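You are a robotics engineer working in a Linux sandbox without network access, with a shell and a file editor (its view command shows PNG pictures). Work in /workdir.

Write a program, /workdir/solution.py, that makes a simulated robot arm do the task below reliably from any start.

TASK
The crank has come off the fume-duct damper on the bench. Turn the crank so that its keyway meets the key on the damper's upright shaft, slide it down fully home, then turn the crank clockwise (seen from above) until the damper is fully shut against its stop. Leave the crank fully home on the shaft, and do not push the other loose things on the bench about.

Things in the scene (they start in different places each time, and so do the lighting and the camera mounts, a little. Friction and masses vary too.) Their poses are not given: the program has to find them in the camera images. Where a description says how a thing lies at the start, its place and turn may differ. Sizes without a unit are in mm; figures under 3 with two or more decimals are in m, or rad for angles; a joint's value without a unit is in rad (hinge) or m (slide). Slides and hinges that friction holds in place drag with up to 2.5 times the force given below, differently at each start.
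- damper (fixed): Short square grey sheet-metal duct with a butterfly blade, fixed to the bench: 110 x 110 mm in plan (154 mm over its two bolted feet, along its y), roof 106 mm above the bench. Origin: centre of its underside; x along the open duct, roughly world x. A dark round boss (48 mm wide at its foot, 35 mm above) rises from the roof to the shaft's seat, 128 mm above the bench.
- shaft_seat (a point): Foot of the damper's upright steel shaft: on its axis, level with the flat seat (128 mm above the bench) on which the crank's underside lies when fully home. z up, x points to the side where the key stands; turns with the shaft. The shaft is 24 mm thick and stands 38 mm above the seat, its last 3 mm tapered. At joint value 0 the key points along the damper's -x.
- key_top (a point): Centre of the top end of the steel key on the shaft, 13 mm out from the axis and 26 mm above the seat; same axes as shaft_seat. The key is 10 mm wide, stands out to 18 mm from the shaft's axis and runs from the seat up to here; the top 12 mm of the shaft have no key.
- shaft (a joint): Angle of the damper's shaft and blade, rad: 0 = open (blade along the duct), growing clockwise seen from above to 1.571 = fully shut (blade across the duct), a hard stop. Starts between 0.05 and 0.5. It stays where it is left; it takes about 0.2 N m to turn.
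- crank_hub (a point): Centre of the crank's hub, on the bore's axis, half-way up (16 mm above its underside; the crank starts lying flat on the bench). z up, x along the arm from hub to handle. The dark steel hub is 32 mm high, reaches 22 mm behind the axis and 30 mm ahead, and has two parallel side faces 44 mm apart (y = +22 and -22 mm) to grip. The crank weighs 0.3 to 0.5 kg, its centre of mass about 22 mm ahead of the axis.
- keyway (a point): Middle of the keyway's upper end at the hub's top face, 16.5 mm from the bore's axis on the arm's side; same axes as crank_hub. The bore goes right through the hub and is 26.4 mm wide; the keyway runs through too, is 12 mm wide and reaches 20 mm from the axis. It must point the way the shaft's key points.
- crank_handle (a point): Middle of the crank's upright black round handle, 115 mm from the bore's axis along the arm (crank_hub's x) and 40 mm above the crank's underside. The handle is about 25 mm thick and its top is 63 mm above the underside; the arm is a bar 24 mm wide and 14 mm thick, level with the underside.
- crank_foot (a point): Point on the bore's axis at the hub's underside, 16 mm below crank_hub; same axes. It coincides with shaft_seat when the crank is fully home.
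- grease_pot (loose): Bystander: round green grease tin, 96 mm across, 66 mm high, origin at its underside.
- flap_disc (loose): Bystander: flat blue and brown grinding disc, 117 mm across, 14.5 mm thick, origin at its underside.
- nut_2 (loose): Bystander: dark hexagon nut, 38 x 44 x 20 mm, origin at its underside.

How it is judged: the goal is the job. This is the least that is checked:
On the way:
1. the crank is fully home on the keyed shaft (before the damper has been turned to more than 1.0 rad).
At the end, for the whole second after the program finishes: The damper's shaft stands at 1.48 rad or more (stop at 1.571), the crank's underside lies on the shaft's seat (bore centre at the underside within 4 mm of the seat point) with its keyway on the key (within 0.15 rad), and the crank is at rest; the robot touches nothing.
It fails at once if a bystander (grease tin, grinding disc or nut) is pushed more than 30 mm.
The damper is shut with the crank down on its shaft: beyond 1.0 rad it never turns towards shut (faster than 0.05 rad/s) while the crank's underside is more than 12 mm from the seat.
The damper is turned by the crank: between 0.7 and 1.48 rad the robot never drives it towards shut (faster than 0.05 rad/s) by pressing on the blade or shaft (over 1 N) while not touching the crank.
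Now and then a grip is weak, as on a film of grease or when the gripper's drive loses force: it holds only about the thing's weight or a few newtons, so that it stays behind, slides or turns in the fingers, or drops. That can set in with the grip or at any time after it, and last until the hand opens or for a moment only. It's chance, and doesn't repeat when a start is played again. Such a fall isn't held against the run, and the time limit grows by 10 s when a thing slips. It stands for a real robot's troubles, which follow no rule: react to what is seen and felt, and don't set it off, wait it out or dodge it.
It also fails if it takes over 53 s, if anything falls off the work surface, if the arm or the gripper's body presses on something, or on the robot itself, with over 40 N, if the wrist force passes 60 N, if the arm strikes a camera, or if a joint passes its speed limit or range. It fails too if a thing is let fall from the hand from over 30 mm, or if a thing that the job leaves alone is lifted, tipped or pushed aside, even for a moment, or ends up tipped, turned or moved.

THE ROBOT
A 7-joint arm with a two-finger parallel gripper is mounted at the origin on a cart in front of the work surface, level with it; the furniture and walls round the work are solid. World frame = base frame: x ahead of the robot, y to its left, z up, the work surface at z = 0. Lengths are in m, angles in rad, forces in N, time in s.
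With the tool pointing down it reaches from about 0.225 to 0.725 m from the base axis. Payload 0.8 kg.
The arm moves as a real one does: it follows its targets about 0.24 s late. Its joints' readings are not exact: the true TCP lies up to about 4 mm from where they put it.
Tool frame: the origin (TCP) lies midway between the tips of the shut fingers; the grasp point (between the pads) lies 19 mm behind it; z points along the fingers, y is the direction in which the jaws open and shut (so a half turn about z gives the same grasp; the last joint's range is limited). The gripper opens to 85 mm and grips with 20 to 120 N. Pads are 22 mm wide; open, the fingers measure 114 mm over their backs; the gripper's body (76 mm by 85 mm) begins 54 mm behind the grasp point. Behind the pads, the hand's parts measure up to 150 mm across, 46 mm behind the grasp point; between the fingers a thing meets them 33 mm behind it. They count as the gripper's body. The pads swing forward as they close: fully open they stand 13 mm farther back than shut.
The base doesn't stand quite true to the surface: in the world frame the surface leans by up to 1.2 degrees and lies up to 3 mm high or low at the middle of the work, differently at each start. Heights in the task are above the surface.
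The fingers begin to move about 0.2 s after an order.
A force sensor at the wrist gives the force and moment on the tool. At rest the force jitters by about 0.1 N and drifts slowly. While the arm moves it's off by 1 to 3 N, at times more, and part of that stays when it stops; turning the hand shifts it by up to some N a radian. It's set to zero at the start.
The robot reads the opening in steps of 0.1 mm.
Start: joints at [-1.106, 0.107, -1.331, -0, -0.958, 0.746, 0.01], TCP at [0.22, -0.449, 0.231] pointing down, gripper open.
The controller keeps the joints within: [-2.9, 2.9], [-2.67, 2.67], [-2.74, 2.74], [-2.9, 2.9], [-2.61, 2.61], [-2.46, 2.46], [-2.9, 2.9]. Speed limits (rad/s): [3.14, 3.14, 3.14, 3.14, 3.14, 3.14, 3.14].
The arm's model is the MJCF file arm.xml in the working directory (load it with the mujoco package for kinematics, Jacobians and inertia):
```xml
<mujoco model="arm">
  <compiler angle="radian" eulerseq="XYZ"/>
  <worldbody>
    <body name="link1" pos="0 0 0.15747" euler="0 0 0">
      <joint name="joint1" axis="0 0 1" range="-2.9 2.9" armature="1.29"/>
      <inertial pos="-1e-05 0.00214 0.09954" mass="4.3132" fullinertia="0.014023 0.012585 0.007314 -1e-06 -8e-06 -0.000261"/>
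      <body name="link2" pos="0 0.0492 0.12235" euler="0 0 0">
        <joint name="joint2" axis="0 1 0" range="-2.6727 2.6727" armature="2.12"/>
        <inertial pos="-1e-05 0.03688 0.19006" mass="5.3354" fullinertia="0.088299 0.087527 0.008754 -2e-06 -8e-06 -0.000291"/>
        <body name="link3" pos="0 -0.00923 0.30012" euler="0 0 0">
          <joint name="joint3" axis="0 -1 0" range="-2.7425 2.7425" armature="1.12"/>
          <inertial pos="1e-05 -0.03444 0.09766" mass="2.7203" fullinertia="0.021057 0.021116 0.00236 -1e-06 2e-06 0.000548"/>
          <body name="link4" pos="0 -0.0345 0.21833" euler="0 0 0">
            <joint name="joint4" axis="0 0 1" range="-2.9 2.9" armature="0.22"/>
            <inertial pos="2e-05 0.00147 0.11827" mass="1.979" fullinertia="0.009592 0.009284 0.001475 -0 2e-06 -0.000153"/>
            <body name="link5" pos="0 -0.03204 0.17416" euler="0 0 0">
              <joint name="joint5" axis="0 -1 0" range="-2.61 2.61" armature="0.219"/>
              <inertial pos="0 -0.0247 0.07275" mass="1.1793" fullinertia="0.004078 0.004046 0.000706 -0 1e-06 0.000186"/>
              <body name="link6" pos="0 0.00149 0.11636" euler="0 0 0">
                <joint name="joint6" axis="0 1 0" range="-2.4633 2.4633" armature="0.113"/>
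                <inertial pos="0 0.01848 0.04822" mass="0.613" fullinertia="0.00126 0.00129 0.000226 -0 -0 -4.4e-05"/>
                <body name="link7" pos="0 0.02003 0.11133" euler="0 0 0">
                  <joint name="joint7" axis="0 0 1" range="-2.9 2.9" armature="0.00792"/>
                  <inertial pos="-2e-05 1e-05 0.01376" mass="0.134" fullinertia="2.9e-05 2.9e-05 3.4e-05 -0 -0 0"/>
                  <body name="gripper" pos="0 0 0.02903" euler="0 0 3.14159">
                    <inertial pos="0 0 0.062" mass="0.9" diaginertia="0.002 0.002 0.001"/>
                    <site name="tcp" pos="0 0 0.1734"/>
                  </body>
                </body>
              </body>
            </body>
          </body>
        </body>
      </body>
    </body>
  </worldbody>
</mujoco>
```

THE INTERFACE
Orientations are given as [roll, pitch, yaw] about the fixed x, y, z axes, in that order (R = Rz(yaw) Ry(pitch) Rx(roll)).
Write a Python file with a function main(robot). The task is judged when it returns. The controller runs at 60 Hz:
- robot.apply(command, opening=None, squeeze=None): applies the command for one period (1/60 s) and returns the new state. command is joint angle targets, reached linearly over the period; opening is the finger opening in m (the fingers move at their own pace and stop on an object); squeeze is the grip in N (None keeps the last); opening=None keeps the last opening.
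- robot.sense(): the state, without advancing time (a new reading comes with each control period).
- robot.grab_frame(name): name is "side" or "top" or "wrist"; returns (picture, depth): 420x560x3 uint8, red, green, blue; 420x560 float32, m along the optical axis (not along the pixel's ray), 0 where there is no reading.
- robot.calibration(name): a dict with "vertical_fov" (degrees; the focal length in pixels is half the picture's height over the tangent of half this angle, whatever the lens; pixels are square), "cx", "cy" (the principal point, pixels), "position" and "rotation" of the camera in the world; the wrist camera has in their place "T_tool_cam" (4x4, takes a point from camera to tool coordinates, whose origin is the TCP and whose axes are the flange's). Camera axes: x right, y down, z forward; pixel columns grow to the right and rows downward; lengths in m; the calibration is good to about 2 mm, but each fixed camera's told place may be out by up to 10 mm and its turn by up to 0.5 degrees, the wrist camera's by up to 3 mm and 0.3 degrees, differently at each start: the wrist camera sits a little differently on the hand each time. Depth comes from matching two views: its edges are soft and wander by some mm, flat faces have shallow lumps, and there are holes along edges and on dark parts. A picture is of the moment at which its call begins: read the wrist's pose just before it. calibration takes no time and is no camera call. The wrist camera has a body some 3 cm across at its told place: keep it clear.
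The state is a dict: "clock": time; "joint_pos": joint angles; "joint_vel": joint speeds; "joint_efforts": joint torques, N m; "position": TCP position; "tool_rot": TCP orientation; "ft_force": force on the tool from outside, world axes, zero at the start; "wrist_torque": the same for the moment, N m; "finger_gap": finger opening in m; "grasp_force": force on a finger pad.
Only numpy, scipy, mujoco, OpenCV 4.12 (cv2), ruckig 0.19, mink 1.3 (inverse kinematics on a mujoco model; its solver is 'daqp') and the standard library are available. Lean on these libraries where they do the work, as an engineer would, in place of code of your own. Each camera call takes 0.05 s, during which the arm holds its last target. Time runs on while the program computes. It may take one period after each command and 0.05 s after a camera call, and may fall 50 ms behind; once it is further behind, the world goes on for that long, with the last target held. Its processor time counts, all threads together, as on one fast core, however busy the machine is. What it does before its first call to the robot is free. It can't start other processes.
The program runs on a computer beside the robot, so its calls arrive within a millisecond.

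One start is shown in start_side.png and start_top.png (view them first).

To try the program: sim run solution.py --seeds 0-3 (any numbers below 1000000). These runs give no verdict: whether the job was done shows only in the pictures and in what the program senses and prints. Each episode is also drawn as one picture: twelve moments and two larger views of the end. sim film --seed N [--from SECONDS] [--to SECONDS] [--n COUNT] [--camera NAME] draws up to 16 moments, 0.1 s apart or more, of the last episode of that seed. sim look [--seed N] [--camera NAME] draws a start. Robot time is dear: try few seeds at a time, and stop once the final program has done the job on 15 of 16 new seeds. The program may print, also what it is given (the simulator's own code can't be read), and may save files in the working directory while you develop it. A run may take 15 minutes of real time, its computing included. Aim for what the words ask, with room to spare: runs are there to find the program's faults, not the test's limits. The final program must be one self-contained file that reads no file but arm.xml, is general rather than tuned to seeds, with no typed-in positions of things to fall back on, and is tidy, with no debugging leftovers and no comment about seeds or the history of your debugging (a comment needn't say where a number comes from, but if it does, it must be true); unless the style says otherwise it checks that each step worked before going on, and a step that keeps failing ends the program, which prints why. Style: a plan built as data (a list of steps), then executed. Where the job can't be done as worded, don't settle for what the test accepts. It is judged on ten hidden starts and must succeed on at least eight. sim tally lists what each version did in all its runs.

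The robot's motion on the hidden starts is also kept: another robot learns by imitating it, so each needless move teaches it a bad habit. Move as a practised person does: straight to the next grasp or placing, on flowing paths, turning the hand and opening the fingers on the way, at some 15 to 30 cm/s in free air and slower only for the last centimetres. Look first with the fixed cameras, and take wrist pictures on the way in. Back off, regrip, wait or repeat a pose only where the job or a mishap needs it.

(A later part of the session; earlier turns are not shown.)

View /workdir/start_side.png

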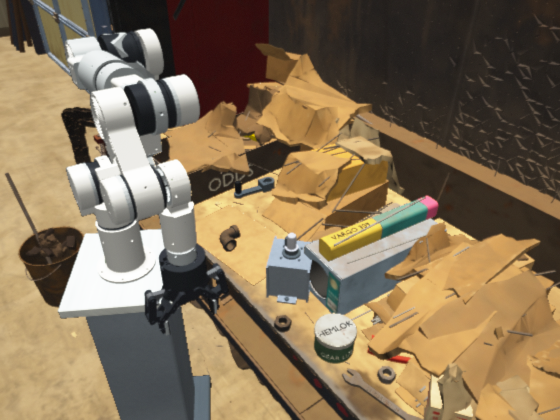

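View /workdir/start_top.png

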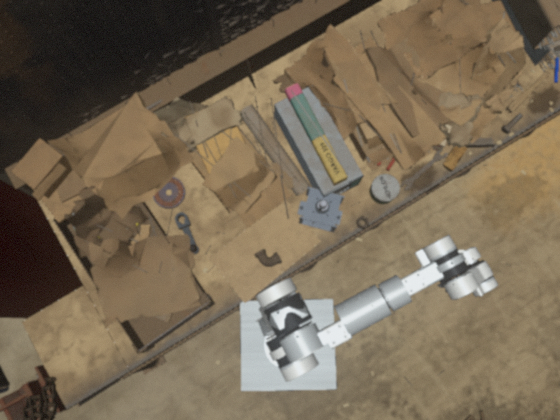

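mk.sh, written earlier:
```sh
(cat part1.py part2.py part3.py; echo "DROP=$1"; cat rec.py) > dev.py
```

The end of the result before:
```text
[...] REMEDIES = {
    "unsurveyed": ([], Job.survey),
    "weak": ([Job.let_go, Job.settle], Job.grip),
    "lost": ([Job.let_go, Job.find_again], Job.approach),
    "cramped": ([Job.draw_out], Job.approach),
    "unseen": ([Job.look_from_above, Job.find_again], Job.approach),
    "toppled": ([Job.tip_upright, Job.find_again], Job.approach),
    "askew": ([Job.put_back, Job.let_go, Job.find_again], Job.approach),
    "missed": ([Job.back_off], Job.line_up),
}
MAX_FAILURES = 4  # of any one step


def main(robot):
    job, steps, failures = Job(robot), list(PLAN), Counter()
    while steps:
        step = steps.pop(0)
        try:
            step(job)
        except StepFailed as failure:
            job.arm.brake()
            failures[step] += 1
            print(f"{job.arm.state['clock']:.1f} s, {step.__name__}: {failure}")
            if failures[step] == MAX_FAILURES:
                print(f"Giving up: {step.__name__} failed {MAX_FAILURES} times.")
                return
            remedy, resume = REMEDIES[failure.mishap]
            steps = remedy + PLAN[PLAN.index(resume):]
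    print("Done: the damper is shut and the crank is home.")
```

```bash
cd /workdir && wc -l part*.py && cat part1.py part2.py
```

```bash
cd /workdir && cat part3.py; cat mk.sh r.sh inj.py; sim tally
```

```text
  435 part1.py
  198 part2.py
  531 part3.py
 1164 total
"""Fit the loose crank on the damper's keyed shaft and turn the damper shut.

A pose is (x, y, z, tilt about x, tilt about y, heading), with z up. The hand's pose
has its origin at the TCP and its x axis pointing away from the wrist camera, so
that it has the same heading as a crank it holds.
"""
from collections import Counter, namedtuple

import cv2
import mink
import mujoco
import numpy as np
from ruckig import InputParameter, Ruckig, Trajectory
from scipy.optimize import least_squares
from scipy.spatial.transform import Rotation

cv2.setNumThreads(1)

# Damper: heights above the bench, then heights above the seat.
ROOF, SEAT = 0.106, 0.128
KEY_TOP, SHAFT_TOP = 0.026, 0.038
START_ANGLES, SHUT = (0.05, 0.5), np.pi / 2
# Crank, in its own frame (origin on the bore's axis at the underside).
HUB_TOP, ARM_TOP, HANDLE_TOP = 0.032, 0.014, 0.063
HUB_HALF, HUB_FRONT, BORE, HANDLE_X = 0.022, 0.030, 0.0132, 0.115


class StepFailed(Exception):
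    """A step's check failed; `mishap` names the entry of REMEDIES that deals with it."""

    def __init__(self, mishap, why):
        super().__init__(why)
        self.mishap = mishap


# ---------------------------------------------------------------- geometry

def wrap(angle):
    return (angle + np.pi) % (2 * np.pi) - np.pi


def matrix(pose):
    T = np.eye(4)
    T[:3, :3] = Rotation.from_euler("XYZ", pose[3:]).as_matrix()
    T[:3, 3] = pose[:3]
    return T


def pose_of(T, near):
    """The pose of matrix T, with its heading within half a turn of `near`."""
    pose = np.r_[T[:3, 3], Rotation.from_matrix(T[:3, :3]).as_euler("XYZ")]
    pose[5] = near + wrap(pose[5] - near)
    return pose


def offset(pose, x=0.0, y=0.0, z=0.0, turn=0.0):
    """`pose` shifted along its own axes, then turned about its own z."""
    return np.r_[place(pose, np.array([x, y, z])), pose[3:5], pose[5] + turn]


def place(pose, points):
    """World positions of points given in the frame of `pose`."""
    T = matrix(pose)
    return points @ T[:3, :3].T + T[:3, 3]


def grid(half_x, half_y, step):
    nx, ny = round(half_x / step), round(half_y / step)
    return np.mgrid[-nx:nx + 1, -ny:ny + 1] * step


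def at_height(x, y, z):
    return np.stack([x, y, np.full_like(x, z)], axis=-1)


def turned(x, y, angle):
    """Coordinates of (x, y) in axes that are turned by `angle`."""
    c, s = np.cos(angle), np.sin(angle)
    return x * c + y * s, y * c - x * s


def fit_plane(points, tolerances):
    """Slopes and height (a, b, c) of z = a x + b y + c, shedding outliers in stages."""
    A = np.c_[points[:, :2], np.ones(len(points))]
    plane = np.array([0.0, 0.0, np.median(points[:, 2])])
    for tolerance in tolerances:
        near = abs(A @ plane - points[:, 2]) < tolerance
        if near.sum() < 3:
            break
        plane = np.linalg.lstsq(A[near], points[near, 2], rcond=None)[0]
    return plane


def on_plane(plane, xy, height, heading):
    """The upright pose that stands `height` above a nearly level plane."""
    return np.r_[xy, plane @ np.r_[xy, 1] + height, plane[1], -plane[0], heading]


# ---------------------------------------------------------------- vision

class Picture:
    """A colour and depth picture together with the camera's place in the world."""

    def __init__(self, frame, calibration, T):
        self.rgb, self.depth = frame[0].astype(np.float32), frame[1]
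        self.R, self.eye = T[:3, :3], T[:3, 3]
        self.focal = len(self.depth) / 2 / np.tan(np.radians(calibration["vertical_fov"]) / 2)
        self.centre = np.array([calibration["cx"], calibration["cy"]])

    def _sample(self, image, points, interpolation):
        q = (points - self.eye) @ self.R
        uv = (self.focal * q[..., :2] / q[..., 2:] + self.centre).astype(np.float32)
        return cv2.remap(image, uv, None, interpolation), q[..., 2]

    def colour(self, pose, points):
        """The colours seen towards a 2-D array of points in the frame of `pose`."""
        return self._sample(self.rgb, place(pose, points), cv2.INTER_LINEAR)[0]

    def surface(self, pose, points):
        """Where the lines of sight towards those points really end (NaN if unknown)."""
        depth, expected = self._sample(self.depth, place(pose, points), cv2.INTER_NEAREST)
        eye = self.eye_in(pose)
        return eye + (points - eye) * (np.where(depth > 0, depth, np.nan) / expected)[..., None]

    def eye_in(self, pose):
        return (self.eye - pose[:3]) @ matrix(pose)[:3, :3]

    def cloud(self, stride):
        depth = self.depth[::stride, ::stride]
        v, u = np.nonzero(depth)
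        rays = np.c_[(np.c_[u, v] * stride - self.centre) / self.focal, np.ones(len(u))]
        return (rays * depth[v, u, None]) @ self.R.T + self.eye


def share(mask):
    return mask / max(mask.sum(), 1)


def match(layers, template, radius, step, headings):
    """Best (score, x, y, heading) of a template over maps sampled on one grid."""
    x, y = grid(radius, radius, step)
    layers = [np.nan_to_num(layer).astype(np.float32) for layer in layers]
    best = (-np.inf,)
    for heading in headings:
        kernels = template(*turned(x, y, heading))
        score = sum(cv2.matchTemplate(layer, kernel.astype(np.float32), cv2.TM_CCORR)
                    for layer, kernel in zip(layers, kernels))
        peak = np.array(np.unravel_index(score.argmax(), score.shape))
        if score.max() > best[0]:
            best = (score.max(), *((peak - (np.array(score.shape) - 1) / 2) * step), heading)
    return best


def damper_template(x, y):
    """A square roof with nothing level around it and the shaft in its middle."""
    r, square = np.hypot(x, y), np.maximum(abs(x), abs(y))
    return (share((square < 0.052) & (r > 0.026)) - share((square > 0.058) & (square < 0.07)),
            0.5 * share(r < 0.012))


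def find_damper(picture, guess, reach, step, turns):
    """The damper's pose (origin on the bench) within `reach` of a guess, or None."""
    radius = 0.1
    x, y = grid(reach[0] + radius, reach[1] + radius, step)
    roof = picture.surface(guess, at_height(x, y, ROOF))[..., 2]
    colour = picture.colour(guess, at_height(x, y, ROOF))
    grey = colour[..., 2] > 0.85 * colour[..., 0]
    shaft = picture.surface(guess, at_height(x, y, SEAT + SHAFT_TOP))[..., 2]
    layers = 0.5 * (abs(roof - ROOF) < 0.012) + 0.5 * grey, (shaft > SEAT) & (shaft < SEAT + SHAFT_TOP + 0.015)
    score, dx, dy, turn = match(layers, damper_template, radius, step, turns)
    find_damper.score = score  #DEV
    return offset(guess, dx, dy, 0, turn) if score > 0.7 else None


def hub_distance(x, y):
    """Roughly the distance outside the hub's D-shaped outline."""
    return np.where(x < 0, np.hypot(x, y) - HUB_HALF, np.maximum(abs(y) - HUB_HALF, x - HUB_FRONT))


def crank_kernels(hub, arm, handle, hole, x):
    """Templates for hub, arm and handle, given the distance outside each."""
    outside = np.minimum(np.minimum(hub, arm), handle)
    around, solid = (outside > 0.003) & (outside < 0.015), (hub < 0) & (hole > 0)
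    return (0.5 * share(solid) - 0.4 * share(around & (x < 0.04)) - 0.1 * share(hole < -0.003),
            0.5 * share((arm < 0) & (x > 0.035) & (x < 0.1)) - 0.4 * share(around & (x > 0.04)),
            0.25 * (share(handle < 0) - share(solid)))


def box_distance(x, y, x_range, y_range):
    return np.maximum(np.maximum(x_range[0] - x, x - x_range[1]), np.maximum(y_range[0] - y, y - y_range[1]))


def upright_template(x, y):
    x = x + CRANK_MIDDLE
    return crank_kernels(hub_distance(x, y), box_distance(x, y, (0, HANDLE_X), (-0.012, 0.012)),
                         np.hypot(x - HANDLE_X, y) - 0.012, np.hypot(x, y) - BORE, x)


def toppled_template(x, y):
    """The crank on one of its flats, its underside along y = 0 and its handle towards +y."""
    x = x + CRANK_MIDDLE
    return crank_kernels(box_distance(x, y, (-0.016, HUB_FRONT), (0, HUB_TOP)),
                         box_distance(x, y, (0, HANDLE_X), (0, ARM_TOP)),
                         box_distance(x, y, (HANDLE_X - 0.012, HANDLE_X + 0.012), (0.02, HANDLE_TOP)), np.ones_like(x), x)


# The ways the crank can lie: the side to which the handle points (0: up), the template,
# and the heights of hub, arm and handle.
Lie = namedtuple("Lie", "side template heights")
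UPRIGHT = Lie(0, upright_template, (HUB_TOP, ARM_TOP, HANDLE_TOP))
LIES = (UPRIGHT, Lie(1, toppled_template, (0.042, 0.034, 0.032)),
        Lie(-1, lambda x, y: toppled_template(x, -y), (0.042, 0.034, 0.032)))
CRANK_MIDDLE = 0.05  # templates turn about this point of the arm

Sighting = namedtuple("Sighting", "score pose side")


def find_crank(picture, guess, reach, step, turns, slack, lie=UPRIGHT):
    """The best sighting of a crank that is level with a guess and within `reach` of it.

    The steel is darker and bluer than the bench, and the handle is black. `slack` is
    how far the picture's heights may be from the true ones.
    """
    radius = 0.104
    middle = offset(guess, CRANK_MIDDLE)
    x, y = grid(reach[0] + radius, reach[1] + radius, step)
    views = [(picture.colour(middle, at_height(x, y, level)), picture.surface(middle, at_height(x, y, level))[..., 2])
             for level in lie.heights]
    ground = views[0][0][abs(views[0][1]) < 0.008] + 1
    if not len(ground):
        return Sighting(0.0, guess, lie.side)
    ground_tint, ground_light = np.median(ground[:, 2] / ground[:, 0]), np.median(ground.sum(axis=1))
    layers = []
    for (colour, height), level, black in zip(views, lie.heights, (False, False, True)):
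        tint, light = (colour[..., 2] + 1) / (colour[..., 0] + 1) / ground_tint, colour.sum(axis=-1) / ground_light
        if black:
            look = np.clip((0.5 - light) / 0.2, 0, 1)
        else:
            look = np.clip((tint - 1.15) / 0.3, 0, 1) * np.clip((1.15 - light) / 0.2, 0, 1)
        hidden = (height > HANDLE_TOP + 0.015) | (height < -0.04) | (light == 0)
        layers.append(np.where(hidden, 0.2, look * ~(abs(height - level) > slack)))
    score, dx, dy, turn = match(layers, lie.template, radius, step, turns)
    return Sighting(score, offset(offset(middle, dx, dy, 0, turn), -CRANK_MIDDLE), lie.side)


def arc(radius, start, end, count):
    """Outline samples (x, y, normal x, normal y) along a circle about the origin."""
    angles = np.linspace(start, end, count)
    normals = np.c_[np.cos(angles), np.sin(angles)]
    return np.c_[radius * normals, normals]


def line(start, end, normal, count):
    return np.c_[np.linspace(start, end, count), np.tile(normal, (count, 1))]


HUB_OUTLINE = np.vstack(
    [arc(BORE, 0.6, 2 * np.pi - 0.6, 36), arc(HUB_HALF, np.pi / 2, 3 * np.pi / 2, 16),
     line((HUB_FRONT, -0.019), (HUB_FRONT, 0.019), (1, 0), 12)]
    + [line((0.002, y), (0.028, y), (0, 1), 10) for y in (-HUB_HALF, HUB_HALF)]
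    + [line((0.014, y), (0.018, y), (0, 1), 4) for y in (-0.006, 0.006)])
ARM_EDGES = np.vstack([line((-0.08, y), (-0.022, y), (0, 1), 15) for y in (-0.012, 0.012)])  # from the handle
SHAFT_END = arc(0.01, 0, 2 * np.pi, 40)
ROOF_OUTLINE = np.vstack([line((d, -0.05), (d, 0.05), (1, 0), 20) for d in (-0.055, 0.055)]
                         + [line((-0.045, d), (0.045, d), (0, 1), 20) for d in (-0.055, 0.055)])


def fit_outline(picture, pose, outline, spans, bright=False):
    """Slide and turn `pose` in its plane until the outline lies on the picture's edges.

    Edges are sought within each of `spans` in turn. Returns the pose and the share of the
    outline that found one. A `bright` face ends where it first darkens; its edge is soft,
    so its size is left free.
    """
    xy, normals = outline[:, :2], outline[:, 2:]
    lever = xy[:, 0] * normals[:, 1] - xy[:, 1] * normals[:, 0]
    # Unknowns: shift (mm), turn (rad), growth (mm). The last rows hold what the edges leave free.
    A = np.vstack([np.c_[normals, lever * 1e3, np.full(len(xy), bright)], np.diag((0.1, 0.1, 2.0, 0.1))])
    for span in spans:
        along = np.arange(-span, span + 1e-6, 1e-4)
        x, y = (xy[:, i, None] + normals[:, i, None] * along for i in (0, 1))
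        profile = cv2.GaussianBlur(picture.colour(pose, at_height(x, y, 0)), (13, 1), 2.5)
        if bright:
            edge = -np.gradient(np.minimum.accumulate(profile.sum(axis=-1), axis=1), axis=1)
        else:
            edge = np.linalg.norm(np.gradient(np.log(profile + 20), axis=1), axis=-1)
        found = np.r_[along[edge.argmax(axis=1)] * 1e3, np.zeros(4)]
        fit = least_squares(lambda m: A @ m - found, np.zeros(4), lambda m: A.copy(), loss="cauchy",
                            f_scale=0.4, x_scale=(1, 1, 0.05, 1), max_nfev=15)
        pose = offset(pose, fit.x[0] * 1e-3, fit.x[1] * 1e-3, 0, fit.x[2])
    fit_outline.grow = fit.x[3]  #DEV
    return pose, np.mean(abs(fit.fun[:-4]) < (0.8 if bright else 0.6))


def fit_hub(picture, guess, free_tilt=False):
    """The crank's exact pose from its hub's top face, and the share of the outline that fits."""
    x, y = grid(0.03, 0.03, 0.0015)
    keyway = (x > 0) & (x < 0.023) & (abs(y) < 0.009)
    face = (hub_distance(x, y) < -0.002) & (np.hypot(x, y) > BORE + 0.002) & ~keyway
    top = offset(guess, z=HUB_TOP)
    for spans in ((0.005, 0.003), (0.0015,)):
        seen = picture.surface(top, at_height(x, y, 0))[face]
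        seen = seen[abs(seen[:, 2]) < 0.015]
        if len(seen) < 0.3 * face.sum():
            return guess, 0.0
        if free_tilt:
            a, b, c = fit_plane(seen, (0.008, 0.003, 0.0015))
            top = pose_of(matrix(top) @ matrix([0, 0, c, b, -a, 0]), top[5])
        else:
            top = offset(top, z=np.median(seen[:, 2]))
        top, support = fit_outline(picture, top, HUB_OUTLINE, spans)
    return offset(top, z=-HUB_TOP), support


def refine_crank(picture, rough):
    """The crank's pose by its hub or, if that is hidden, by its arm and the top of its handle."""
    exact, support = fit_hub(picture, rough)
    print('   refine', rough, exact, support)  #DEV
    if support > 0.65:
        return exact
    handle = offset(rough, x=HANDLE_X, z=HANDLE_TOP)
    seen = picture.surface(handle, at_height(*grid(0.03, 0.02, 0.001), 0)).reshape(-1, 3)
    seen = seen[abs(seen[:, 2]) < 0.007]
    if len(seen) < 150:
        return rough
    handle = offset(rough, x=HANDLE_X + np.median(seen[:, 0]), y=np.median(seen[:, 1]), z=ARM_TOP)
    along_arm, support = fit_outline(picture, handle, ARM_EDGES, (0.005, 0.002))
    print('   by arm', handle, along_arm, support, len(seen))  #DEV
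    return offset(along_arm if support > 0.4 else handle, x=-HANDLE_X, z=-ARM_TOP)


def fit_held_crank(picture, guess):
    """The pose of the crank in the fingers, trying places and turns round a guess, or None."""
    best, best_support = None, 0.65
    for shift, turn in ((0, 0), (0, 0.08), (0, -0.08), (0.007, 0), (-0.007, 0), (0.014, 0), (-0.014, 0)):
        start = offset(offset(guess, x=HUB_FRONT / 2 + shift, turn=turn), x=-HUB_FRONT / 2)
        crank, support = fit_hub(picture, start, free_tilt=True)
        print('   inhand', shift, turn, round(support, 2))  #DEV
        if support > best_support:
            best, best_support = crank, support
        if support > 0.75:
            break
    return best


def fit_shaft(picture, guess):
    """The seat's exact place from the shaft's bright end face, or None if that is hidden."""
    top = offset(guess, z=SHAFT_TOP)
    seen = picture.surface(top, at_height(*grid(0.028, 0.028, 0.001), 0)).reshape(-1, 3)
    seen = seen[abs(seen[:, 2]) < 0.015]
    if len(seen) < 200:
        return None
    seen = seen[seen[:, 2] > np.percentile(seen[:, 2], 80) - 0.002]
    top = offset(top, *np.median(seen, axis=0))
    top, support = fit_outline(picture, top, SHAFT_END, (0.004, 0.002), bright=True)
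    fit_shaft.support = support  #DEV
    return np.r_[offset(top, z=-SHAFT_TOP)[:5], guess[5]] if support > 0.6 else None


def fit_key(picture, seat, headings):
    """The key's heading among `headings`: roughly by depth, then exactly by colour."""
    top = offset(seat, z=KEY_TOP, turn=-seat[5])
    x, y = grid(0.022, 0.022, 0.0005)
    points = at_height(x, y, 0)
    level = abs(picture.surface(top, points)[..., 2]) < 0.004

    def key_distance(u, v):
        return np.maximum(abs(u - 0.013), abs(v)) - 0.005

    rim = np.hypot(x, y) > 0.0135
    cover = [level[rim][key_distance(*turned(x[rim], y[rim], h)) < 0].mean() for h in headings]
    if max(cover) < 0.5:
        return None
    rough = headings[np.argmax(np.convolve(cover, np.ones(3), "same"))]

    # Follow each line of sight down past the key, and find the heading at which the key's
    # top, its sides, the seat and the boss, each of one colour, explain the picture best.
    eye = picture.eye_in(top)
    drift_x, drift_y = (eye[0] - x) / eye[2], (eye[1] - y) / eye[2]
    past_shaft = np.min([np.hypot(x + drift_x * z, y + drift_y * z)
                         for z in np.linspace(-KEY_TOP, 0.009, 8)], axis=0) > 0.0128
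    u, v = turned(x, y, rough)
    use = past_shaft & (u > 0.005) & (abs(v) < 0.013) & (np.hypot(x, y) < 0.02)
    colour = picture.colour(top, points)[use]
    z = np.linspace(0, -KEY_TOP, 9)[:, None]
    x, y = x[use] + drift_x[use] * z, y[use] + drift_y[use] * z

    def inside(distance):
        return 0.5 - 0.5 * np.tanh(distance / 0.0007)

    on_seat = inside(np.hypot(x[-1], y[-1]) - 0.0175)

    def misfit(heading):
        distance = key_distance(*turned(x, y, heading))
        face, body = inside(distance[0]), inside(distance.min(axis=0))
        parts = np.c_[face, body - face, (1 - body) * on_seat, (1 - body) * (1 - on_seat)]
        return np.sum((parts @ np.linalg.lstsq(parts, colour, rcond=None)[0] - colour) ** 2)

    fit_key.rough = rough  #DEV
    return min(rough + np.arange(-0.24, 0.241, 0.008), key=misfit)


def crank_lift(picture, seat):
    """How far above the seat a crank sits on the shaft, or None if none is on it."""
    top = offset(seat, z=HUB_TOP + 0.015)
    seen = picture.surface(top, at_height(*grid(0.035, 0.035, 0.001), 0)).reshape(-1, 3)
    r, lift = np.hypot(seen[:, 0], seen[:, 1]), seen[:, 2] + 0.015
    ring = (r > 0.016) & (r < 0.021) & (lift > -0.004) & (lift < SHAFT_TOP + 0.004)
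    sectors = np.unique(np.floor(np.arctan2(seen[ring, 1], seen[ring, 0]) / (np.pi / 6)))
    return float(np.median(lift[ring])) if ring.sum() > 150 and len(sectors) >= 8 else None


def find_crank_on_shaft(picture, seat):
    """The pose of a crank that sits on the shaft, home or not, or None."""
    lift = crank_lift(picture, seat)
    if lift is None:
        return None
    foot = offset(seat, z=lift)
    turns = np.radians(np.arange(-180, 180, 2))
    u, v = grid(0.012, 0.018, 0.002).reshape(2, -1)
    x, y = turned(u + 0.018, v, -turns[:, None])
    front = abs(picture.surface(foot, at_height(x, y, HUB_TOP))[..., 2] - HUB_TOP) < 0.006
    u, v = grid(0.024, 0.01, 0.002).reshape(2, -1)
    x, y = turned(u + 0.06, v, -turns[:, None])
    arm = abs(picture.surface(foot, at_height(x, y, ARM_TOP))[..., 2] - ARM_TOP) < 0.007
    rough = offset(foot, turn=turns[np.argmax(front.mean(axis=1) + arm.mean(axis=1))])
    exact, support = fit_hub(picture, rough)
    print('   onshaft', rough, exact, support)  #DEV
    return exact if support > 0.5 else rough


def fit_bench(points):
    radius = np.hypot(points[:, 0], points[:, 1])
    near = (radius > 0.25) & (radius < 0.75) & (abs(points[:, 2]) < 0.04)
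    return fit_plane(points[near], (0.015, 0.01, 0.006, 0.004))


class HeightMap:
    """The height of everything on the bench, from the overhead picture."""

    CELL, SIZE = 0.005, 400

    def __init__(self, points):
        self.error = np.zeros(2)  # true places less the overhead camera's
        self.heights = np.zeros((self.SIZE, self.SIZE), np.float32)
        points = points[points[:, 2] < 0.4]  # anything higher is the robot or a wall
        np.maximum.at(self.heights, self._cells(points), points[:, 2])
        self.heights = cv2.medianBlur(self.heights, 3)

    def _cells(self, points):
        index = np.clip((points[:, :2] - self.error) / self.CELL + self.SIZE / 2, 0, self.SIZE - 1)
        return tuple(index.astype(int).T)

    def under(self, pose, outline):
        return self.heights[self._cells(place(pose, outline))]

    def highest_on_way(self, start, end, outline):
        """The highest thing that an outline passes over between two poses."""
        return max(float(self.under(pose, outline).max()) for pose in np.linspace(start, end, 25))


# ---------------------------------------------------------------- motion

PERIOD = 1 / 60
RAMP = 0.5  # time in which a long move gets up to speed; successive moves overlap by it
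WRIST_LIMIT = 2.86
HAND_TO_TOOL = np.diag([-1.0, 1.0, -1.0, 1.0])

Leg = namedtuple("Leg", "start profile change")


class Arm:
    """Moves the hand along the sum of overlapping straight legs, which rounds the corners."""

    def __init__(self, robot):
        model = mujoco.MjModel.from_xml_path("arm.xml")
        model.jnt_range[6] = -WRIST_LIMIT - 0.015, WRIST_LIMIT + 0.015
        self.ik = mink.Configuration(model)
        self.limits = [mink.ConfigurationLimit(model)]
        self.tcp_task = mink.FrameTask("tcp", "site", position_cost=1.0, orientation_cost=1.0)
        self.posture = mink.PostureTask(model, 0.003 * np.array([0, 1, 1, 1, 1, 1, 0]))
        self.robot, self.state = robot, robot.sense()
        self.ik.update(self.state["joint_pos"])
        self.posture.set_target(self.state["joint_pos"])
        self.time, self.legs = 0.0, []
        self.base = self.pose
        self.opening, self.squeeze = None, None
        self.watch = None  # called after every period
        self.yielding = False
        self.wrench, self.zero = np.zeros(6), np.zeros(6)

    def _tool(self):
        T = np.eye(4)
        T[:3, :3] = Rotation.from_euler("xyz", self.state["tool_rot"]).as_matrix()
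        T[:3, 3] = self.state["position"]
        return T

    @property
    def pose(self):
        joints = self.state["joint_pos"]
        return pose_of(self._tool() @ HAND_TO_TOOL, near=joints[0] - joints[6] + np.pi)

    @property
    def goal(self):
        return self.base + sum(leg.change for leg in self.legs)

    @property
    def remaining(self):
        return max([leg.start + leg.profile.duration - self.time for leg in self.legs], default=0.0)

    @property
    def force(self):
        return (self.wrench - self.zero)[:3]

    @property
    def moment(self):
        return (self.wrench - self.zero)[3:]

    @property
    def gap(self):
        return self.state["finger_gap"]

    def tare(self):
        self.zero = self.wrench.copy()

    def move(self, goal, speed=0.28, turn_rate=1.6, ramp=RAMP):
        """Start a leg from the present goal to a new one, on top of those under way."""
        change = goal - self.goal
        rate = 1 / max(np.linalg.norm(change[:3]) / speed, abs(change[3:]).max() / turn_rate, ramp)
        limits = InputParameter(1)
        limits.current_position, limits.target_position = [0.0], [1.0]
        limits.max_velocity = [rate]
        limits.max_acceleration = [rate / (0.65 * ramp)]
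        limits.max_jerk = [rate / (0.65 * ramp) / (0.35 * ramp)]
        profile = Trajectory(1)
        Ruckig(1).calculate(limits, profile)
        self.legs.append(Leg(self.time, profile, change))

    def target(self, lead=0.0):
        return self.base + sum(leg.change * leg.profile.at_time(self.time + lead - leg.start)[0][0]
                               for leg in self.legs)

    def halt(self, axes=slice(None)):
        """Drop all legs, and along `axes` also the way by which the arm lags its target."""
        self.base, self.legs = self.target(), []
        self.base[axes] = self.pose[axes]

    def brake(self):
        """Drop all legs and come to rest smoothly, a little farther along the way."""
        here = self.target()
        coast = (self.target(PERIOD) - here) / PERIOD * 0.1
        self.base, self.legs = here, []
        self.move(here + coast, ramp=0.1)

    def press(self, newtons, give=0.001):
        """For one period, move up or down to keep a force from below; `give` is in m/s per N."""
        self.base[2] += give * np.clip(self.force[2] - newtons, -5, 15) * PERIOD

    def _give_way(self):
        """Drift with a sideways push on the fingers. Its moment at the wrist shows it best."""
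        push = np.array([-self.moment[1], self.moment[0]])
        size = np.linalg.norm(push)
        if size > 0.3:
            self.base[:2] += push / size * min(0.006 * (size - 0.3), 0.006) * PERIOD

    def tick(self, lead=0.0):
        self.time += PERIOD
        self.base = self.base + sum(leg.change for leg in self.legs
                                    if self.time >= leg.start + leg.profile.duration)
        self.legs = [leg for leg in self.legs if self.time < leg.start + leg.profile.duration]
        if self.yielding:
            self._give_way()
        self.tcp_task.set_target(mink.SE3.from_matrix(matrix(self.target(lead)) @ HAND_TO_TOOL))
        for _ in range(2):
            step = mink.solve_ik(self.ik, [self.tcp_task, self.posture], 1.0, "daqp",
                                 damping=1e-4, limits=self.limits)
            self.ik.integrate_inplace(step, 1.0)
        self.state = self.robot.apply(self.ik.q.copy(), self.opening, self.squeeze)
        reading = np.r_[self.state["ft_force"], self.state["wrist_torque"]]
        self.wrench += 0.5 * (reading - self.wrench)
        if self.watch:
            self.watch()

    def run(self, until=lambda: False, early=-0.3):
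        """Go on until `until()` holds (True), or until `early` seconds before the legs end."""
        end = self.time + self.remaining - early
        while not until():
            if self.time >= end:
                return False
            self.tick()
        return True

    def wait(self, seconds, until=lambda: False):
        return self.run(until, early=self.remaining - seconds)

    def picture(self, name="wrist"):
        """Take a picture without stopping: the held target is that of the middle of the hold."""
        self.tick(lead=1.5 * PERIOD)
        calibration = self.robot.calibration(name)
        if name == "wrist":
            T = self._tool() @ calibration["T_tool_cam"]
        else:
            T = np.eye(4)
            T[:3, :3] = Rotation.from_euler("xyz", calibration["rotation"]).as_matrix()
            T[:3, 3] = calibration["position"]
        frame = self.robot.grab_frame(name)
        self.time += 3 * PERIOD
        return Picture(frame, calibration, T)


def wrist_heading(pose):
    """The heading at which the last joint is in the middle of its range, at this place."""
    return np.arctan2(pose[1], pose[0]) + 0.011 + np.pi


def reachable(pose):
    """`pose` with the nearest heading that the last joint allows."""
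    middle = wrist_heading(pose)
    return np.r_[pose[:5], middle + np.clip(wrap(pose[5] - middle), -WRIST_LIMIT, WRIST_LIMIT)]


def raised(pose, z):
    return np.r_[pose[:2], z, pose[3:]]


def distance(a, b):
    return np.hypot(*(a[:2] - b[:2]))


def direction(a, b):
    return (b[:2] - a[:2]) / distance(a, b)
```

```text
# ---------------------------------------------------------------- the job

GRIP_X, GRIP_Z = 0.014, 0.004  # the TCP in the crank's frame: in the middle of the hub's flats
OPEN, WIDE_OPEN, SQUEEZE = 0.064, 0.085, 80.0
SIDESTEP = 0.015  # how far off centre the wide open fingers can go down round the hub
KNUCKLE = 0.074  # half the hand's greatest width
LAST_OF_THE_WAY = 0.035  # how high above its grip the hand slows down, where there is room
HOME = 0.0025  # the most that a crank which is fully home may seem to stand above the seat
STOP_MOMENT = 1.0  # N m; twice what the stiffest shaft takes
WORK_MIDDLE, WORK_REACH = (0.42, 0.0), (0.3, 0.6)  # the part of the bench in front of the arm
ALL_TURNS = np.arange(0, 360, 10)


def footprint(half_x, half_y, x=0.0, y=0.0):
    return at_height(*grid(half_x, half_y, 0.01), 0).reshape(-1, 3) + (x, y, 0)


FINGERS = footprint(0.03, 0.06)
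KNUCKLES = footprint(0.03, 0.09)
CAMERA = footprint(0.02, 0.02, x=-0.066)
LOAD = np.vstack([FINGERS, footprint(0.09, 0.03, x=0.04)])


class Job:
    """The steps, and what is known so far. `seat` has the key's heading."""

    def __init__(self, robot):
        self.arm = Arm(robot)
        self.overview = self.clutter = self.bench = self.damper = self.seat = self.crank = None
        self.held = None  # the crank's frame in the hand's frame
        self.on_shaft = False
        self.handle_side = 0  # where a toppled crank's handle points
        self.near_side = 0  # the side of the crank on which there is less room
        self.sidestep = 0.0
        self.slow_from = LAST_OF_THE_WAY
        self.bumped = False

    # ---- where the hand should be

    def grip_pose(self):
        return reachable(offset(self.crank, GRIP_X, self.sidestep, GRIP_Z))

    def judge_room(self, picture):
        """See whether the hand's knuckles fit beside the hub.

        Close to a wall, or under something that may hide one, the hand goes down slowly and
        off centre; closing the fingers then draws the crank to the middle of the hand.
        """
        hand = offset(self.crank, GRIP_X)
        points = (picture.cloud(2) - hand[:3]) @ matrix(hand)[:3, :3]
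        cells = np.linspace(-0.015, 0.015, 4), np.linspace(-0.12, 0.12, 81)
        # A wall shows at two heights in the same place; a rod or the edge of a sheet does not.
        low, high = (np.histogram2d(*points[abs(points[:, 2] - level) < 0.011, :2].T, cells)[0]
                     for level in (0.043, 0.081))
        walls = cells[1][np.nonzero(np.minimum(low, high) > 1)[1]] + 0.0015
        across = at_height(np.zeros(81), cells[1], 0)
        walls = np.r_[walls, cells[1][self.clutter.under(hand, across) > hand[2] + 0.16]]
        room, cover, height = {}, {}, {}
        for side in (1, -1):
            room[side] = min(side * walls[side * walls > 0.03], default=np.inf)
            cover[side] = np.mean(self.clutter.under(hand, footprint(0.02, 0.02, y=side * 0.04)) > hand[2] + 0.07)
            height[side] = np.mean(self.clutter.under(hand, footprint(0.02, 0.02, y=side * 0.06)))
        side = self.near_side = min((1, -1), key=lambda s: (min(room[s], 0.09), -height[s]))
        print('room', room, cover, side)  #DEV
        if self.bumped or room[side] < KNUCKLE - SIDESTEP + 0.003:
            raise StepFailed("cramped", "there is no room for the hand beside the hub")
        if room[side] < KNUCKLE or cover[side] - cover[-side] > 0.5:
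            self.sidestep = -side * SIDESTEP
        if room[side] < KNUCKLE + 0.01:
            self.slow_from = max(0.09, self.clutter.under(hand, KNUCKLES).max() - hand[2] - 0.05)
        elif max(cover.values()) > 0.2 or self.clutter.under(hand, CAMERA).max() > hand[2] + 0.14:
            self.slow_from = 0.09

    def hand_for(self, crank):
        return reachable(pose_of(matrix(crank) @ np.linalg.inv(self.held), crank[5]))

    def held_crank(self, hand):
        return pose_of(matrix(hand) @ self.held, hand[5])

    def lift(self):
        """The held crank's height above the seat, by the joints."""
        return self.held_crank(self.arm.pose)[2] - self.seat[2]

    def about_shaft(self, hand, angle):
        """`hand` swung about the held crank's bore, anticlockwise seen from above."""
        bore = self.held_crank(hand)[:3]
        R = Rotation.from_rotvec(angle * matrix(self.seat)[:3, 2]).as_matrix()
        swing = np.block([[R, (bore - R @ bore)[:, None]], [np.zeros(3), 1]])
        return pose_of(swing @ matrix(hand), hand[5] + angle)

    def past_shut(self, heading):
        return wrap(self.damper[5] + np.pi - SHUT - heading)

    def travel(self, goal, outline):
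        """Start for `goal`, or for a place above it that clears the clutter on the way."""
        arm = self.arm
        if distance(arm.goal, goal) < 0.03 and abs(arm.goal[5] - goal[5]) < 0.3:
            height = max(goal[2] - 0.06, arm.goal[2])
        else:
            height = max(goal[2], self.clutter.highest_on_way(arm.goal, goal, outline) + 0.025)
        if height > arm.goal[2] + 0.03:
            arm.move(raised(arm.goal, height))
            arm.run(early=RAMP)
        arm.move(raised(goal, height))

    def lower_to(self, goal, speed):
        """The last of the way down, stopping at a touch."""
        arm = self.arm
        arm.tare()
        arm.move(goal, speed=speed, ramp=0.25)
        if arm.run(lambda: np.linalg.norm(arm.force) > 9, early=-0.05):
            arm.halt()
            arm.base[2] += 0.01
            self.bumped = True
            raise StepFailed("lost", "the hand met something on its way down")

    # ---- what the cameras and fingers tell

    def sight_shaft(self, picture):
        """Measure damper, shaft and key; False if the picture does not show them."""
        guess = on_plane(fit_bench(picture.cloud(5)), self.damper[:2], 0, self.damper[5])
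        damper = find_damper(picture, guess, (0.04, 0.04), 0.003, np.radians(np.arange(-24, 25, 6)))
        seat = fit_shaft(picture, offset(guess if damper is None else damper, z=SEAT))
        print('shaft', damper, seat, getattr(fit_shaft, 'support', 0))  #DEV
        if seat is None:
            return False
        roof, support = fit_outline(picture, offset(seat, z=ROOF - SEAT), ROOF_OUTLINE, (0.007, 0.004, 0.002))
        heading = roof[5] if support > 0.4 else seat[5]
        key = fit_key(picture, seat, heading + np.pi - np.arange(-0.15, SHUT + 0.15, 0.04))
        print('key', heading, support, key, picture.eye - seat[:3])  #DEV
        self.damper = np.r_[offset(seat, z=-SEAT)[:5], heading]
        self.seat = np.r_[seat[:5], self.seat[5] if key is None else key]
        return key is not None

    def sight_crank(self, picture, reach, turns):
        """Update the pose of an upright crank; False if it is not about where it should be."""
        if self.on_shaft:
            crank = find_crank_on_shaft(picture, self.seat)
        else:
            guess = on_plane(fit_bench(picture.cloud(5)), self.crank[:2], 0, self.crank[5])
            seen = find_crank(picture, guess, (reach, reach), 0.003, np.radians(turns), 0.008)
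            crank = refine_crank(picture, seen.pose) if seen.score > 0.33 else None
            print('crank', crank, seen.score)  #DEV
        if crank is not None:
            self.crank = crank
        return crank is not None

    def sight_from_above(self, picture, lies):
        middle = on_plane(self.bench, WORK_MIDDLE, 0, 0)
        seen = max((find_crank(picture, middle, WORK_REACH, 0.005, np.radians(ALL_TURNS), 0.06, lie) for lie in lies),
                   key=lambda sighting: sighting.score)
        print('above', seen)  #DEV
        if seen.score < 0.4 or not 0.24 < np.hypot(*seen.pose[:2]) < 0.66:
            return False
        self.crank = seen.pose
        self.crank[:2] += self.clutter.error
        return True

    def sight_held(self, picture):
        """Measure how the crank sits in the fingers, and fail if it cannot be mounted so."""
        hand = self.arm.pose
        crank = fit_held_crank(picture, self.held_crank(hand))
        if crank is not None:
            held = pose_of(np.linalg.inv(matrix(hand)) @ matrix(crank), 0)
            print('held', held)  #DEV
            # A slight pitch is only the depth picture's error, and the pads allow no roll at all.
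            pitch = held[4] if abs(held[4]) > 0.06 else 0.0
            top = place(held, np.array([0, 0, HUB_TOP]))
            self.held = matrix(offset(np.r_[top, 0, pitch, held[5]], z=-HUB_TOP))
            if abs(pitch) < 0.25 and held[2] > -0.02:
                return
        raise StepFailed("askew", "the crank has shifted in the fingers")

    def feel_grip(self):
        """Runs every period while the crank is held."""
        arm = self.arm
        if arm.gap < 0.036:
            raise StepFailed("lost", "the crank slipped out of the fingers")
        if arm.state["grasp_force"] < 0.5 * SQUEEZE:
            crank = self.held_crank(arm.pose)
            ground = self.seat[2] if self.on_shaft else self.crank[2]
            if crank[2] < ground + 0.004 and (self.on_shaft or distance(crank, self.crank) < 0.03):
                arm.halt()
                self.crank, self.sidestep = raised(crank, ground), 0.0
                raise StepFailed("weak", "the grip went weak")

    # ---- the steps of the plan

    def survey(self):
        """Find damper, crank and clutter in the overhead picture."""
        self.overview = self.arm.picture("top")
        cloud = self.overview.cloud(1)
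        self.bench = fit_bench(cloud[::7])
        self.clutter = HeightMap(cloud[np.hypot(*(cloud[:, :2] - self.arm.pose[:2]).T) > 0.15])
        self.damper = find_damper(self.overview, on_plane(self.bench, WORK_MIDDLE, 0, 0), WORK_REACH, 0.005,
                                  np.radians(np.arange(-42, 43, 4)))
        if self.damper is None or not self.sight_from_above(self.overview, [UPRIGHT]):
            raise StepFailed("unsurveyed", "the overhead camera does not show both damper and crank")
        self.seat = offset(self.damper, z=SEAT, turn=np.pi - np.mean(START_ANGLES))

    def approach(self):
        """Go to the crank, opening and turning the hand on the way, and see exactly where it is."""
        arm, expected = self.arm, self.crank
        self.sidestep, self.slow_from, arm.opening = 0.0, LAST_OF_THE_WAY, OPEN
        self.travel(offset(self.grip_pose(), z=0.08 if self.on_shaft else 0.17), FINGERS)
        arm.run(early=0.3)
        picture = arm.picture()
        if not self.sight_crank(picture, 0.04, np.arange(-15, 16, 5)):
            raise StepFailed("lost", "the crank is not where it was expected")
        if not self.clutter.error.any():
            error = (self.crank - expected) * (1, 1, 1, 0, 0, 0)
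            self.clutter.error, self.damper, self.seat = error[:2], self.damper + error, self.seat + error
        if not self.on_shaft:
            self.judge_room(picture)
        arm.opening = WIDE_OPEN if self.sidestep else OPEN
        arm.move(raised(self.grip_pose(), arm.goal[2]), ramp=0.25)

    def descend(self):
        """Come down round the hub; slowly for the last of the way, and wherever it is tight."""
        arm = self.arm
        slow_from = min(self.slow_from, arm.goal[2] - self.grip_pose()[2])
        print('tight', slow_from, self.sidestep)  #DEV

        def aim(height, **pace):
            arm.move(offset(self.grip_pose(), z=height), **pace)

        aim(slow_from, speed=0.2)
        level = min(arm.pose[2] - 0.025, self.crank[2] + 0.15)
        if level > self.crank[2] + 0.11:
            arm.run(lambda: arm.pose[2] < level, early=0.3)
            self.sight_crank(arm.picture(), 0.015, np.arange(-5, 6, 5))
            aim(slow_from, ramp=0.15)
        arm.run(early=0.25)
        self.lower_to(self.grip_pose(), 0.055 if slow_from > LAST_OF_THE_WAY else 0.07)

    def grip(self):
        arm = self.arm
        arm.opening, arm.squeeze = 0.0, SQUEEZE
        arm.wait(0.9, lambda: arm.state["grasp_force"] > 0.8 * SQUEEZE)
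        arm.wait(0.05)
        print('grip', arm.gap, arm.state['grasp_force'])  #DEV
        if not 0.038 < arm.gap < 0.050:
            raise StepFailed("lost", f"the fingers closed to {arm.gap * 1e3:.0f} mm, not on the hub's flats")
        # The jaws centre the hub, and about halve a turn that the wrist's limit has left over.
        held = pose_of(np.linalg.inv(matrix(arm.pose)) @ matrix(offset(self.crank, GRIP_X)), 0)
        self.held = matrix(offset(held * (1, 0, 1, 0, 0, 0.5), -GRIP_X))
        self.bumped, arm.watch, arm.yielding = False, self.feel_grip, self.on_shaft
        self.feel_grip()

    def beside_shaft(self, side):
        """The hand's pose with the crank high and to one side, where it leaves the shaft in view."""
        crank = offset(self.seat, z=SHAFT_TOP + 0.04)
        crank[:2] += 0.05 * side / np.linalg.norm(side)
        return self.hand_for(crank)

    def carry(self):
        """Lift the crank and bring it next to the shaft, on the key's side."""
        if self.on_shaft:
            return
        arm = self.arm
        side = 0.15 * direction(self.seat, self.crank) + direction(self.seat, offset(self.seat, x=1))
        self.travel(self.beside_shaft(side), LOAD)
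        arm.run(lambda: arm.pose[2] > arm.goal[2] - 0.03)
        self.sight_held(arm.picture())
        arm.run(early=0.25)

    def line_up(self):
        """Close in over the shaft, measuring shaft, key and the crank in the fingers on the way."""
        if self.on_shaft:
            return
        arm = self.arm

        def above(height):
            return self.hand_for(offset(self.seat, z=SHAFT_TOP + height))

        arm.move(above(0.025), speed=0.1, ramp=0.4)
        arm.wait(0.3)
        picture = arm.picture()
        self.sight_held(picture)
        if not self.sight_shaft(picture):
            raise StepFailed("missed", "the wrist camera does not show the shaft and its key")
        arm.move(above(0.008), speed=0.05, turn_rate=1.0, ramp=0.3)
        arm.run(early=0.15)
        self.sight_held(arm.picture())
        arm.move(above(0.006), speed=0.05, ramp=0.15)
        arm.run(early=0.15)

    def press_down(self):
        """Lower the crank along the shaft until something bears it; returns its lift as seen."""
        arm = self.arm
        start = self.held_crank(arm.goal)
        arm.move(self.hand_for(offset(start, z=self.seat[2] - 0.005 - start[2])), speed=0.032, ramp=0.15)
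        arm.run(lambda: arm.force[2] > 8)
        arm.halt(2)
        lift = crank_lift(arm.picture(), self.seat)
        print('pressed', lift, self.lift(), arm.force, arm.moment)  #DEV
        return lift

    def feel_for_key(self):
        """Twist the crank to and fro, lightly pressed on the key's top, until the keyway takes it."""
        arm = self.arm
        level, angle = self.lift(), 0.0
        for end in (0.22, -0.26):
            while abs(end - angle) > 0.005:
                step = np.sign(end - angle) * 0.3 * PERIOD
                angle += step
                arm.base = self.about_shaft(arm.base, step)
                arm.press(6.0)
                arm.tick()
                if self.lift() < level - 0.002:
                    arm.halt(5)
                    return True
        return False

    def slide_home(self):
        arm = self.arm
        if self.on_shaft and self.lift() < HOME:
            return
        if not self.on_shaft:
            arm.tare()
        arm.yielding = True
        lift = self.press_down()
        if lift is None or lift > SHAFT_TOP - 0.005:
            raise StepFailed("missed", "the bore missed the shaft")
        self.on_shaft = True
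        if lift > HOME and lift > self.lift() + 0.004:
            raise StepFailed("lost", "the fingers slid down the hub")
        if lift > KEY_TOP - 0.005:
            if not self.feel_for_key():
                raise StepFailed("missed", "the keyway did not find the key")
            lift = self.press_down()
        if lift is None or lift > HOME:
            raise StepFailed("missed", "the crank stuck before it was home")

    def turn(self):
        """Turn clockwise, slowly for the last of the way, until the stop is felt; then ease off."""
        arm = self.arm
        rate, gap = 0.0, arm.gap
        while arm.moment[2] < STOP_MOMENT:
            past = self.past_shut(self.held_crank(arm.base)[5])
            if past > 0.4 or arm.gap > gap + 0.003:
                arm.halt(5)
                raise StepFailed("lost", "the crank turned in the fingers")
            rate = min(rate + 3.0 * PERIOD, np.clip(0.25 + 4 * (0.1 - past), 0.25, 1.0))
            arm.base = self.about_shaft(arm.base, -rate * PERIOD)
            arm.press(5.0, give=0.0004)
            arm.tick()
        arm.halt(5)
        past = self.past_shut(self.held_crank(arm.pose)[5])
        print('stop', past, arm.moment, arm.force)  #DEV
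        # The keyway's play takes up this much, so the shaft stays at its stop.
        arm.move(self.about_shaft(arm.goal, 0.08), ramp=0.15)
        arm.run(early=0.0)
        if past < -0.06:
            raise StepFailed("lost", "the crank jammed before the damper was shut")

    def let_go(self):
        arm = self.arm
        arm.watch, arm.yielding = None, False
        arm.opening = OPEN
        arm.wait(0.8, lambda: arm.gap > 0.052)

    def withdraw(self):
        """Rise clear, and see that the crank is home and stands where the damper is shut."""
        arm = self.arm
        arm.move(offset(arm.goal, z=0.075), speed=0.2, ramp=0.4)
        arm.run(early=-0.2)
        crank = find_crank_on_shaft(arm.picture(), self.seat)
        if crank is None:
            raise StepFailed("lost", "the crank is not on the shaft")
        lift, past = crank[2] - self.seat[2], self.past_shut(crank[5])
        print(f"crank {lift * 1e3:+.1f} mm from the seat, {past:+.3f} rad from the shut heading")
        if lift > HOME or past < -0.08:
            raise StepFailed("lost", "the crank is not home with the damper shut")

    # ---- steps that only a mishap calls for

    def settle(self):
        """Bring the opened fingers back round the hub."""
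        self.arm.move(self.grip_pose(), speed=0.07, ramp=0.15)
        self.arm.run(early=0.0)

    def find_again(self):
        """Rise, and look for the crank on the shaft and on the bench below the hand."""
        arm = self.arm
        near_shaft = distance(arm.pose, self.seat) < 0.08
        height = self.seat[2] + SHAFT_TOP + 0.04 if near_shaft else self.damper[2] + 0.14
        arm.move(raised(arm.goal, max(arm.goal[2], height)), speed=0.2, ramp=0.4)
        arm.run(early=-0.2)
        picture = arm.picture()
        crank = find_crank_on_shaft(picture, self.seat)
        self.on_shaft = crank is not None
        if self.on_shaft:
            self.crank = crank
            return
        below = on_plane(fit_bench(picture.cloud(5)), arm.pose[:2], 0, 0)
        sightings = [find_crank(picture, below, (0.15, 0.15), 0.004, np.radians(ALL_TURNS), 0.008, lie) for lie in LIES]
        print('again', sightings)  #DEV
        sightings = [seen for seen in sightings if seen.score > (0.6 if seen.side else 0.4)]
        if not sightings:
            raise StepFailed("unseen", "the wrist camera does not show the crank")
        _, self.crank, self.handle_side = max(sightings, key=lambda seen: seen.score)
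        if self.handle_side:
            self.crank = find_crank(picture, self.crank, (0.012, 0.012), 0.002, np.radians(np.arange(-9, 10, 3)),
                                    0.008, LIES[self.handle_side]).pose
            raise StepFailed("toppled", "the crank lies on its side")

    def look_from_above(self):
        """Find the crank among what has changed in the overhead picture, and go over it."""
        arm = self.arm

        def sighted():
            picture = arm.picture("top")
            change = cv2.blur(abs(picture.rgb - self.overview.rgb).sum(axis=-1), (3, 3))
            picture.rgb[change < 40] = np.median(picture.rgb[::4, ::4], axis=(0, 1))
            return self.sight_from_above(picture, LIES)

        if not sighted():
            aside = offset(self.damper, x=-0.15, y=-0.2, z=SEAT + SHAFT_TOP + 0.05)
            self.travel(np.r_[aside[:5], wrist_heading(aside)], FINGERS)
            arm.run()
            if not sighted():
                raise StepFailed("unseen", "the crank is nowhere to be seen within reach")
        self.travel(reachable(offset(self.crank, x=0.03, z=0.18)), FINGERS)

    def draw_out(self):
        """Take the hub by its ends, with the hand's narrow side to the wall, and swing it clear."""
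        arm, side = self.arm, self.near_side

        def by_ends(crank, height=0.0):
            return reachable(offset(crank, x=(HUB_FRONT - HUB_HALF) / 2, z=ARM_TOP + 0.001 + height, turn=side * np.pi / 2))

        self.bumped, arm.opening = False, OPEN + 0.008
        self.travel(by_ends(self.crank, 0.13), FINGERS)
        arm.run(early=0.2)
        arm.move(by_ends(self.crank, 0.075), speed=0.2, ramp=0.3)
        arm.run(early=0.2)
        self.lower_to(by_ends(self.crank), 0.055)
        arm.opening, arm.squeeze = 0.0, SQUEEZE / 2
        arm.wait(0.9, lambda: arm.state["grasp_force"] > 0.3 * SQUEEZE)
        print('ends', arm.gap)  #DEV
        self.crank = offset(offset(self.crank, x=HANDLE_X, turn=side * 0.26), x=-HANDLE_X)
        arm.move(by_ends(self.crank, 0.002), speed=0.07, ramp=0.25)
        arm.run(early=0.0)
        arm.opening = OPEN + 0.008
        arm.wait(0.8, lambda: arm.gap > OPEN)

    def tip_upright(self):
        """Roll a toppled crank on to its underside, with shut fingertips pressed on the hub's upper flat."""
        arm, side = self.arm, self.handle_side
        arm.opening = 0.0
        touch = min((reachable(offset(self.crank, 0.016, side * 0.007, 2 * HUB_HALF, turn))
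                     for turn in np.arange(4) * np.pi / 2),
                    key=lambda pose: (self.clutter.under(pose, KNUCKLES) > pose[2] + 0.04).mean()
                    + 0.02 * abs(pose[5] - arm.goal[5]))
        self.travel(offset(touch, z=0.12), FINGERS)
        arm.run(early=0.1)
        arm.move(offset(touch, z=0.05), speed=0.15, ramp=0.3)
        arm.run(early=0.2)
        arm.tare()
        arm.move(offset(touch, z=-0.01), speed=0.04, ramp=0.2)
        arm.run(lambda: arm.force[2] > 4)
        arm.halt(2)
        print('touch', arm.pose - touch)  #DEV
        if abs(arm.pose[2] - touch[2]) < 0.008:
            arm.move(arm.goal + offset(self.crank, y=-side * 0.05) - self.crank, speed=0.04, ramp=0.2)
            while arm.remaining and np.linalg.norm(arm.force) < 25:
                arm.press(7.0)
                arm.tick()
            arm.brake()
        arm.move(offset(arm.goal, z=0.05), speed=0.15, ramp=0.3)
        arm.run(early=0.2)
        arm.opening = OPEN

    def put_back(self):
        """Lay the crank down where it was picked up; a light grip lets it settle flat."""
        arm, place_ = self.arm, self.grip_pose()
        self.travel(offset(place_, z=0.16), LOAD)
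        arm.run(early=0.2)
        arm.move(offset(place_, z=0.07), speed=0.2)
        arm.run(early=0.3)
        arm.tare()
        arm.watch, arm.squeeze = None, 20.0
        arm.move(place_, speed=0.05, ramp=0.25)
        arm.run(lambda: arm.force[2] > 15)
        arm.halt(2)

    def back_off(self):
        """Lift the crank off the shaft and draw back to measure shaft and key anew."""
        arm = self.arm
        self.on_shaft = arm.yielding = False
        arm.move(raised(arm.goal, self.hand_for(offset(self.seat, z=SHAFT_TOP + 0.04))[2]), speed=0.08, ramp=0.3)
        arm.run(early=0.3)
        arm.move(self.beside_shaft(direction(self.seat, offset(self.seat, x=1))), speed=0.15, ramp=0.3)
        arm.run(early=0.0)


PLAN = [Job.survey, Job.approach, Job.descend, Job.grip, Job.carry,
        Job.line_up, Job.slide_home, Job.turn, Job.let_go, Job.withdraw]

# For each mishap: the steps that put it right, and the step at which the plan goes on.
REMEDIES = {
    "unsurveyed": ([], Job.survey),
    "weak": ([Job.let_go, Job.settle], Job.grip),
    "lost": ([Job.let_go, Job.find_again], Job.approach),
    "cramped": ([Job.draw_out], Job.approach),
    "unseen": ([Job.look_from_above, Job.find_again], Job.approach),
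    "toppled": ([Job.tip_upright, Job.find_again], Job.approach),
    "askew": ([Job.put_back, Job.let_go, Job.find_again], Job.approach),
    "missed": ([Job.back_off], Job.line_up),
}
MAX_FAILURES = 4  # of any one step


def main(robot):
    job, steps, failures = Job(robot), list(PLAN), Counter()
    while steps:
        step = steps.pop(0)
        print('%.2f' % job.arm.state['clock'], step.__name__)  #DEV
        try:
            step(job)
        except StepFailed as failure:
            job.arm.brake()
            failures[step] += 1
            print(f"{job.arm.state['clock']:.1f} s, {step.__name__}: {failure}")
            if failures[step] == MAX_FAILURES:
                print(f"Giving up: {step.__name__} failed {MAX_FAILURES} times.")
                return
            remedy, resume = REMEDIES[failure.mishap]
            steps = remedy + PLAN[PLAN.index(resume):]
    print("Done: the damper is shut and the crank is home.")
(cat part1.py part2.py part3.py; echo "DROP=$1"; cat rec.py) > dev.py
sim run $1 --seeds $2 | grep -v -e inhand -e refine -e 'by arm' -e held -e above -e 'DROP False' -e drawn -e onshaft -e '^    shaft' -e '^    crank \[' | sed 's/Sighting(score=np.float32//g; s/pose=array//g; s/np.float64//g'

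_mode=None
_ss=Job.sight_shaft; _sh=Job.sight_held; _tn=Job.turn; _pd=Job.press_down
_n=Counter()
def _sight_shaft(self,p):
    r=_ss(self,p); _n['s']+=1
    if _n['s']==1:
        if _mode==0: self.seat[5]+=0.13
        if _mode==1: self.seat[5]-=0.13
        if _mode==2: self.seat[:2]+=(0.004,-0.004)
    return r
def _sight_held(self,p):
    _n['h']+=1
    if _mode==3 and _n['h']==2: raise StepFailed('askew','injected')
    _sh(self,p)
def _feel(self):
    _n['f']+=1
    if _mode==4 and self.on_shaft and not _n['x'] and self.past_shut(self.held_crank(self.arm.pose)[5])>-0.7:
        _n['x']=1; raise StepFailed('lost','injected')
    if _mode==5 and not _n['x'] and self.lift()<0.03 and distance(self.arm.pose,self.seat)<.03:
        _n['x']=1; raise StepFailed('lost','injected')
    _fg(self)
_fg=Job.feel_grip
Job.sight_shaft=_sight_shaft; Job.sight_held=_sight_held; Job.feel_grip=_feel
versions 1-4: 17 runs
version 5, dev.py: 6 runs, on seeds 19,24,33,35,38,42; peak wrist force 11 N, highest fall 0 mm, largest shift of a thing to be left alone 0 mm
version 6, dev.py: 8 runs, on seeds 50-57; peak wrist force 57 N, highest fall 795 mm, largest shift of a thing to be left alone 0 mm
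version 7, dev.py: 5 runs, on seeds 53-57; peak wrist force 39 N, highest fall 201 mm, largest shift of a thing to be left alone 0 mm
version 8, dev.py: 4 runs, on seeds 53-54,58-59; peak wrist force 44 N, highest fall 163 mm, largest shift of a thing to be left alone 0 mm
version 9, dev0.py: 1 runs, on seeds 60; peak wrist force 14 N, highest fall 0 mm, largest shift of a thing to be left alone 0 mm
version 10, dev1.py: 1 runs, on seeds 61; peak wrist force 8 N, highest fall 0 mm, largest shift of a thing to be left alone 0 mm
version 11, dev2.py: 1 runs, on seeds 62; peak wrist force 42 N, highest fall 0 mm, largest shift of a thing to be left alone 0 mm
version 12, dev3.py: 1 runs, on seeds 63; peak wrist force 8 N, highest fall 0 mm, largest shift of a thing to be left alone 0 mm
version 13, dev4.py: 1 runs, on seeds 64; peak wrist force 12 N, highest fall 0 mm, largest shift of a thing to be left alone 0 mm
version 14, dev5.py: 1 runs, on seeds 65; peak wrist force 11 N, highest fall 10 mm, largest shift of a thing to be left alone 0 mm
version 15, dev.py: 4 runs, on seeds 54-55,62-63; peak wrist force 10 N, highest fall 0 mm, largest shift of a thing to be left alone 0 mm
version 16, dev0.py: 1 runs, on seeds 60; peak wrist force 13 N, highest fall 0 mm, largest shift of a thing to be left alone 0 mm
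The program as it stands hasn't run.
```

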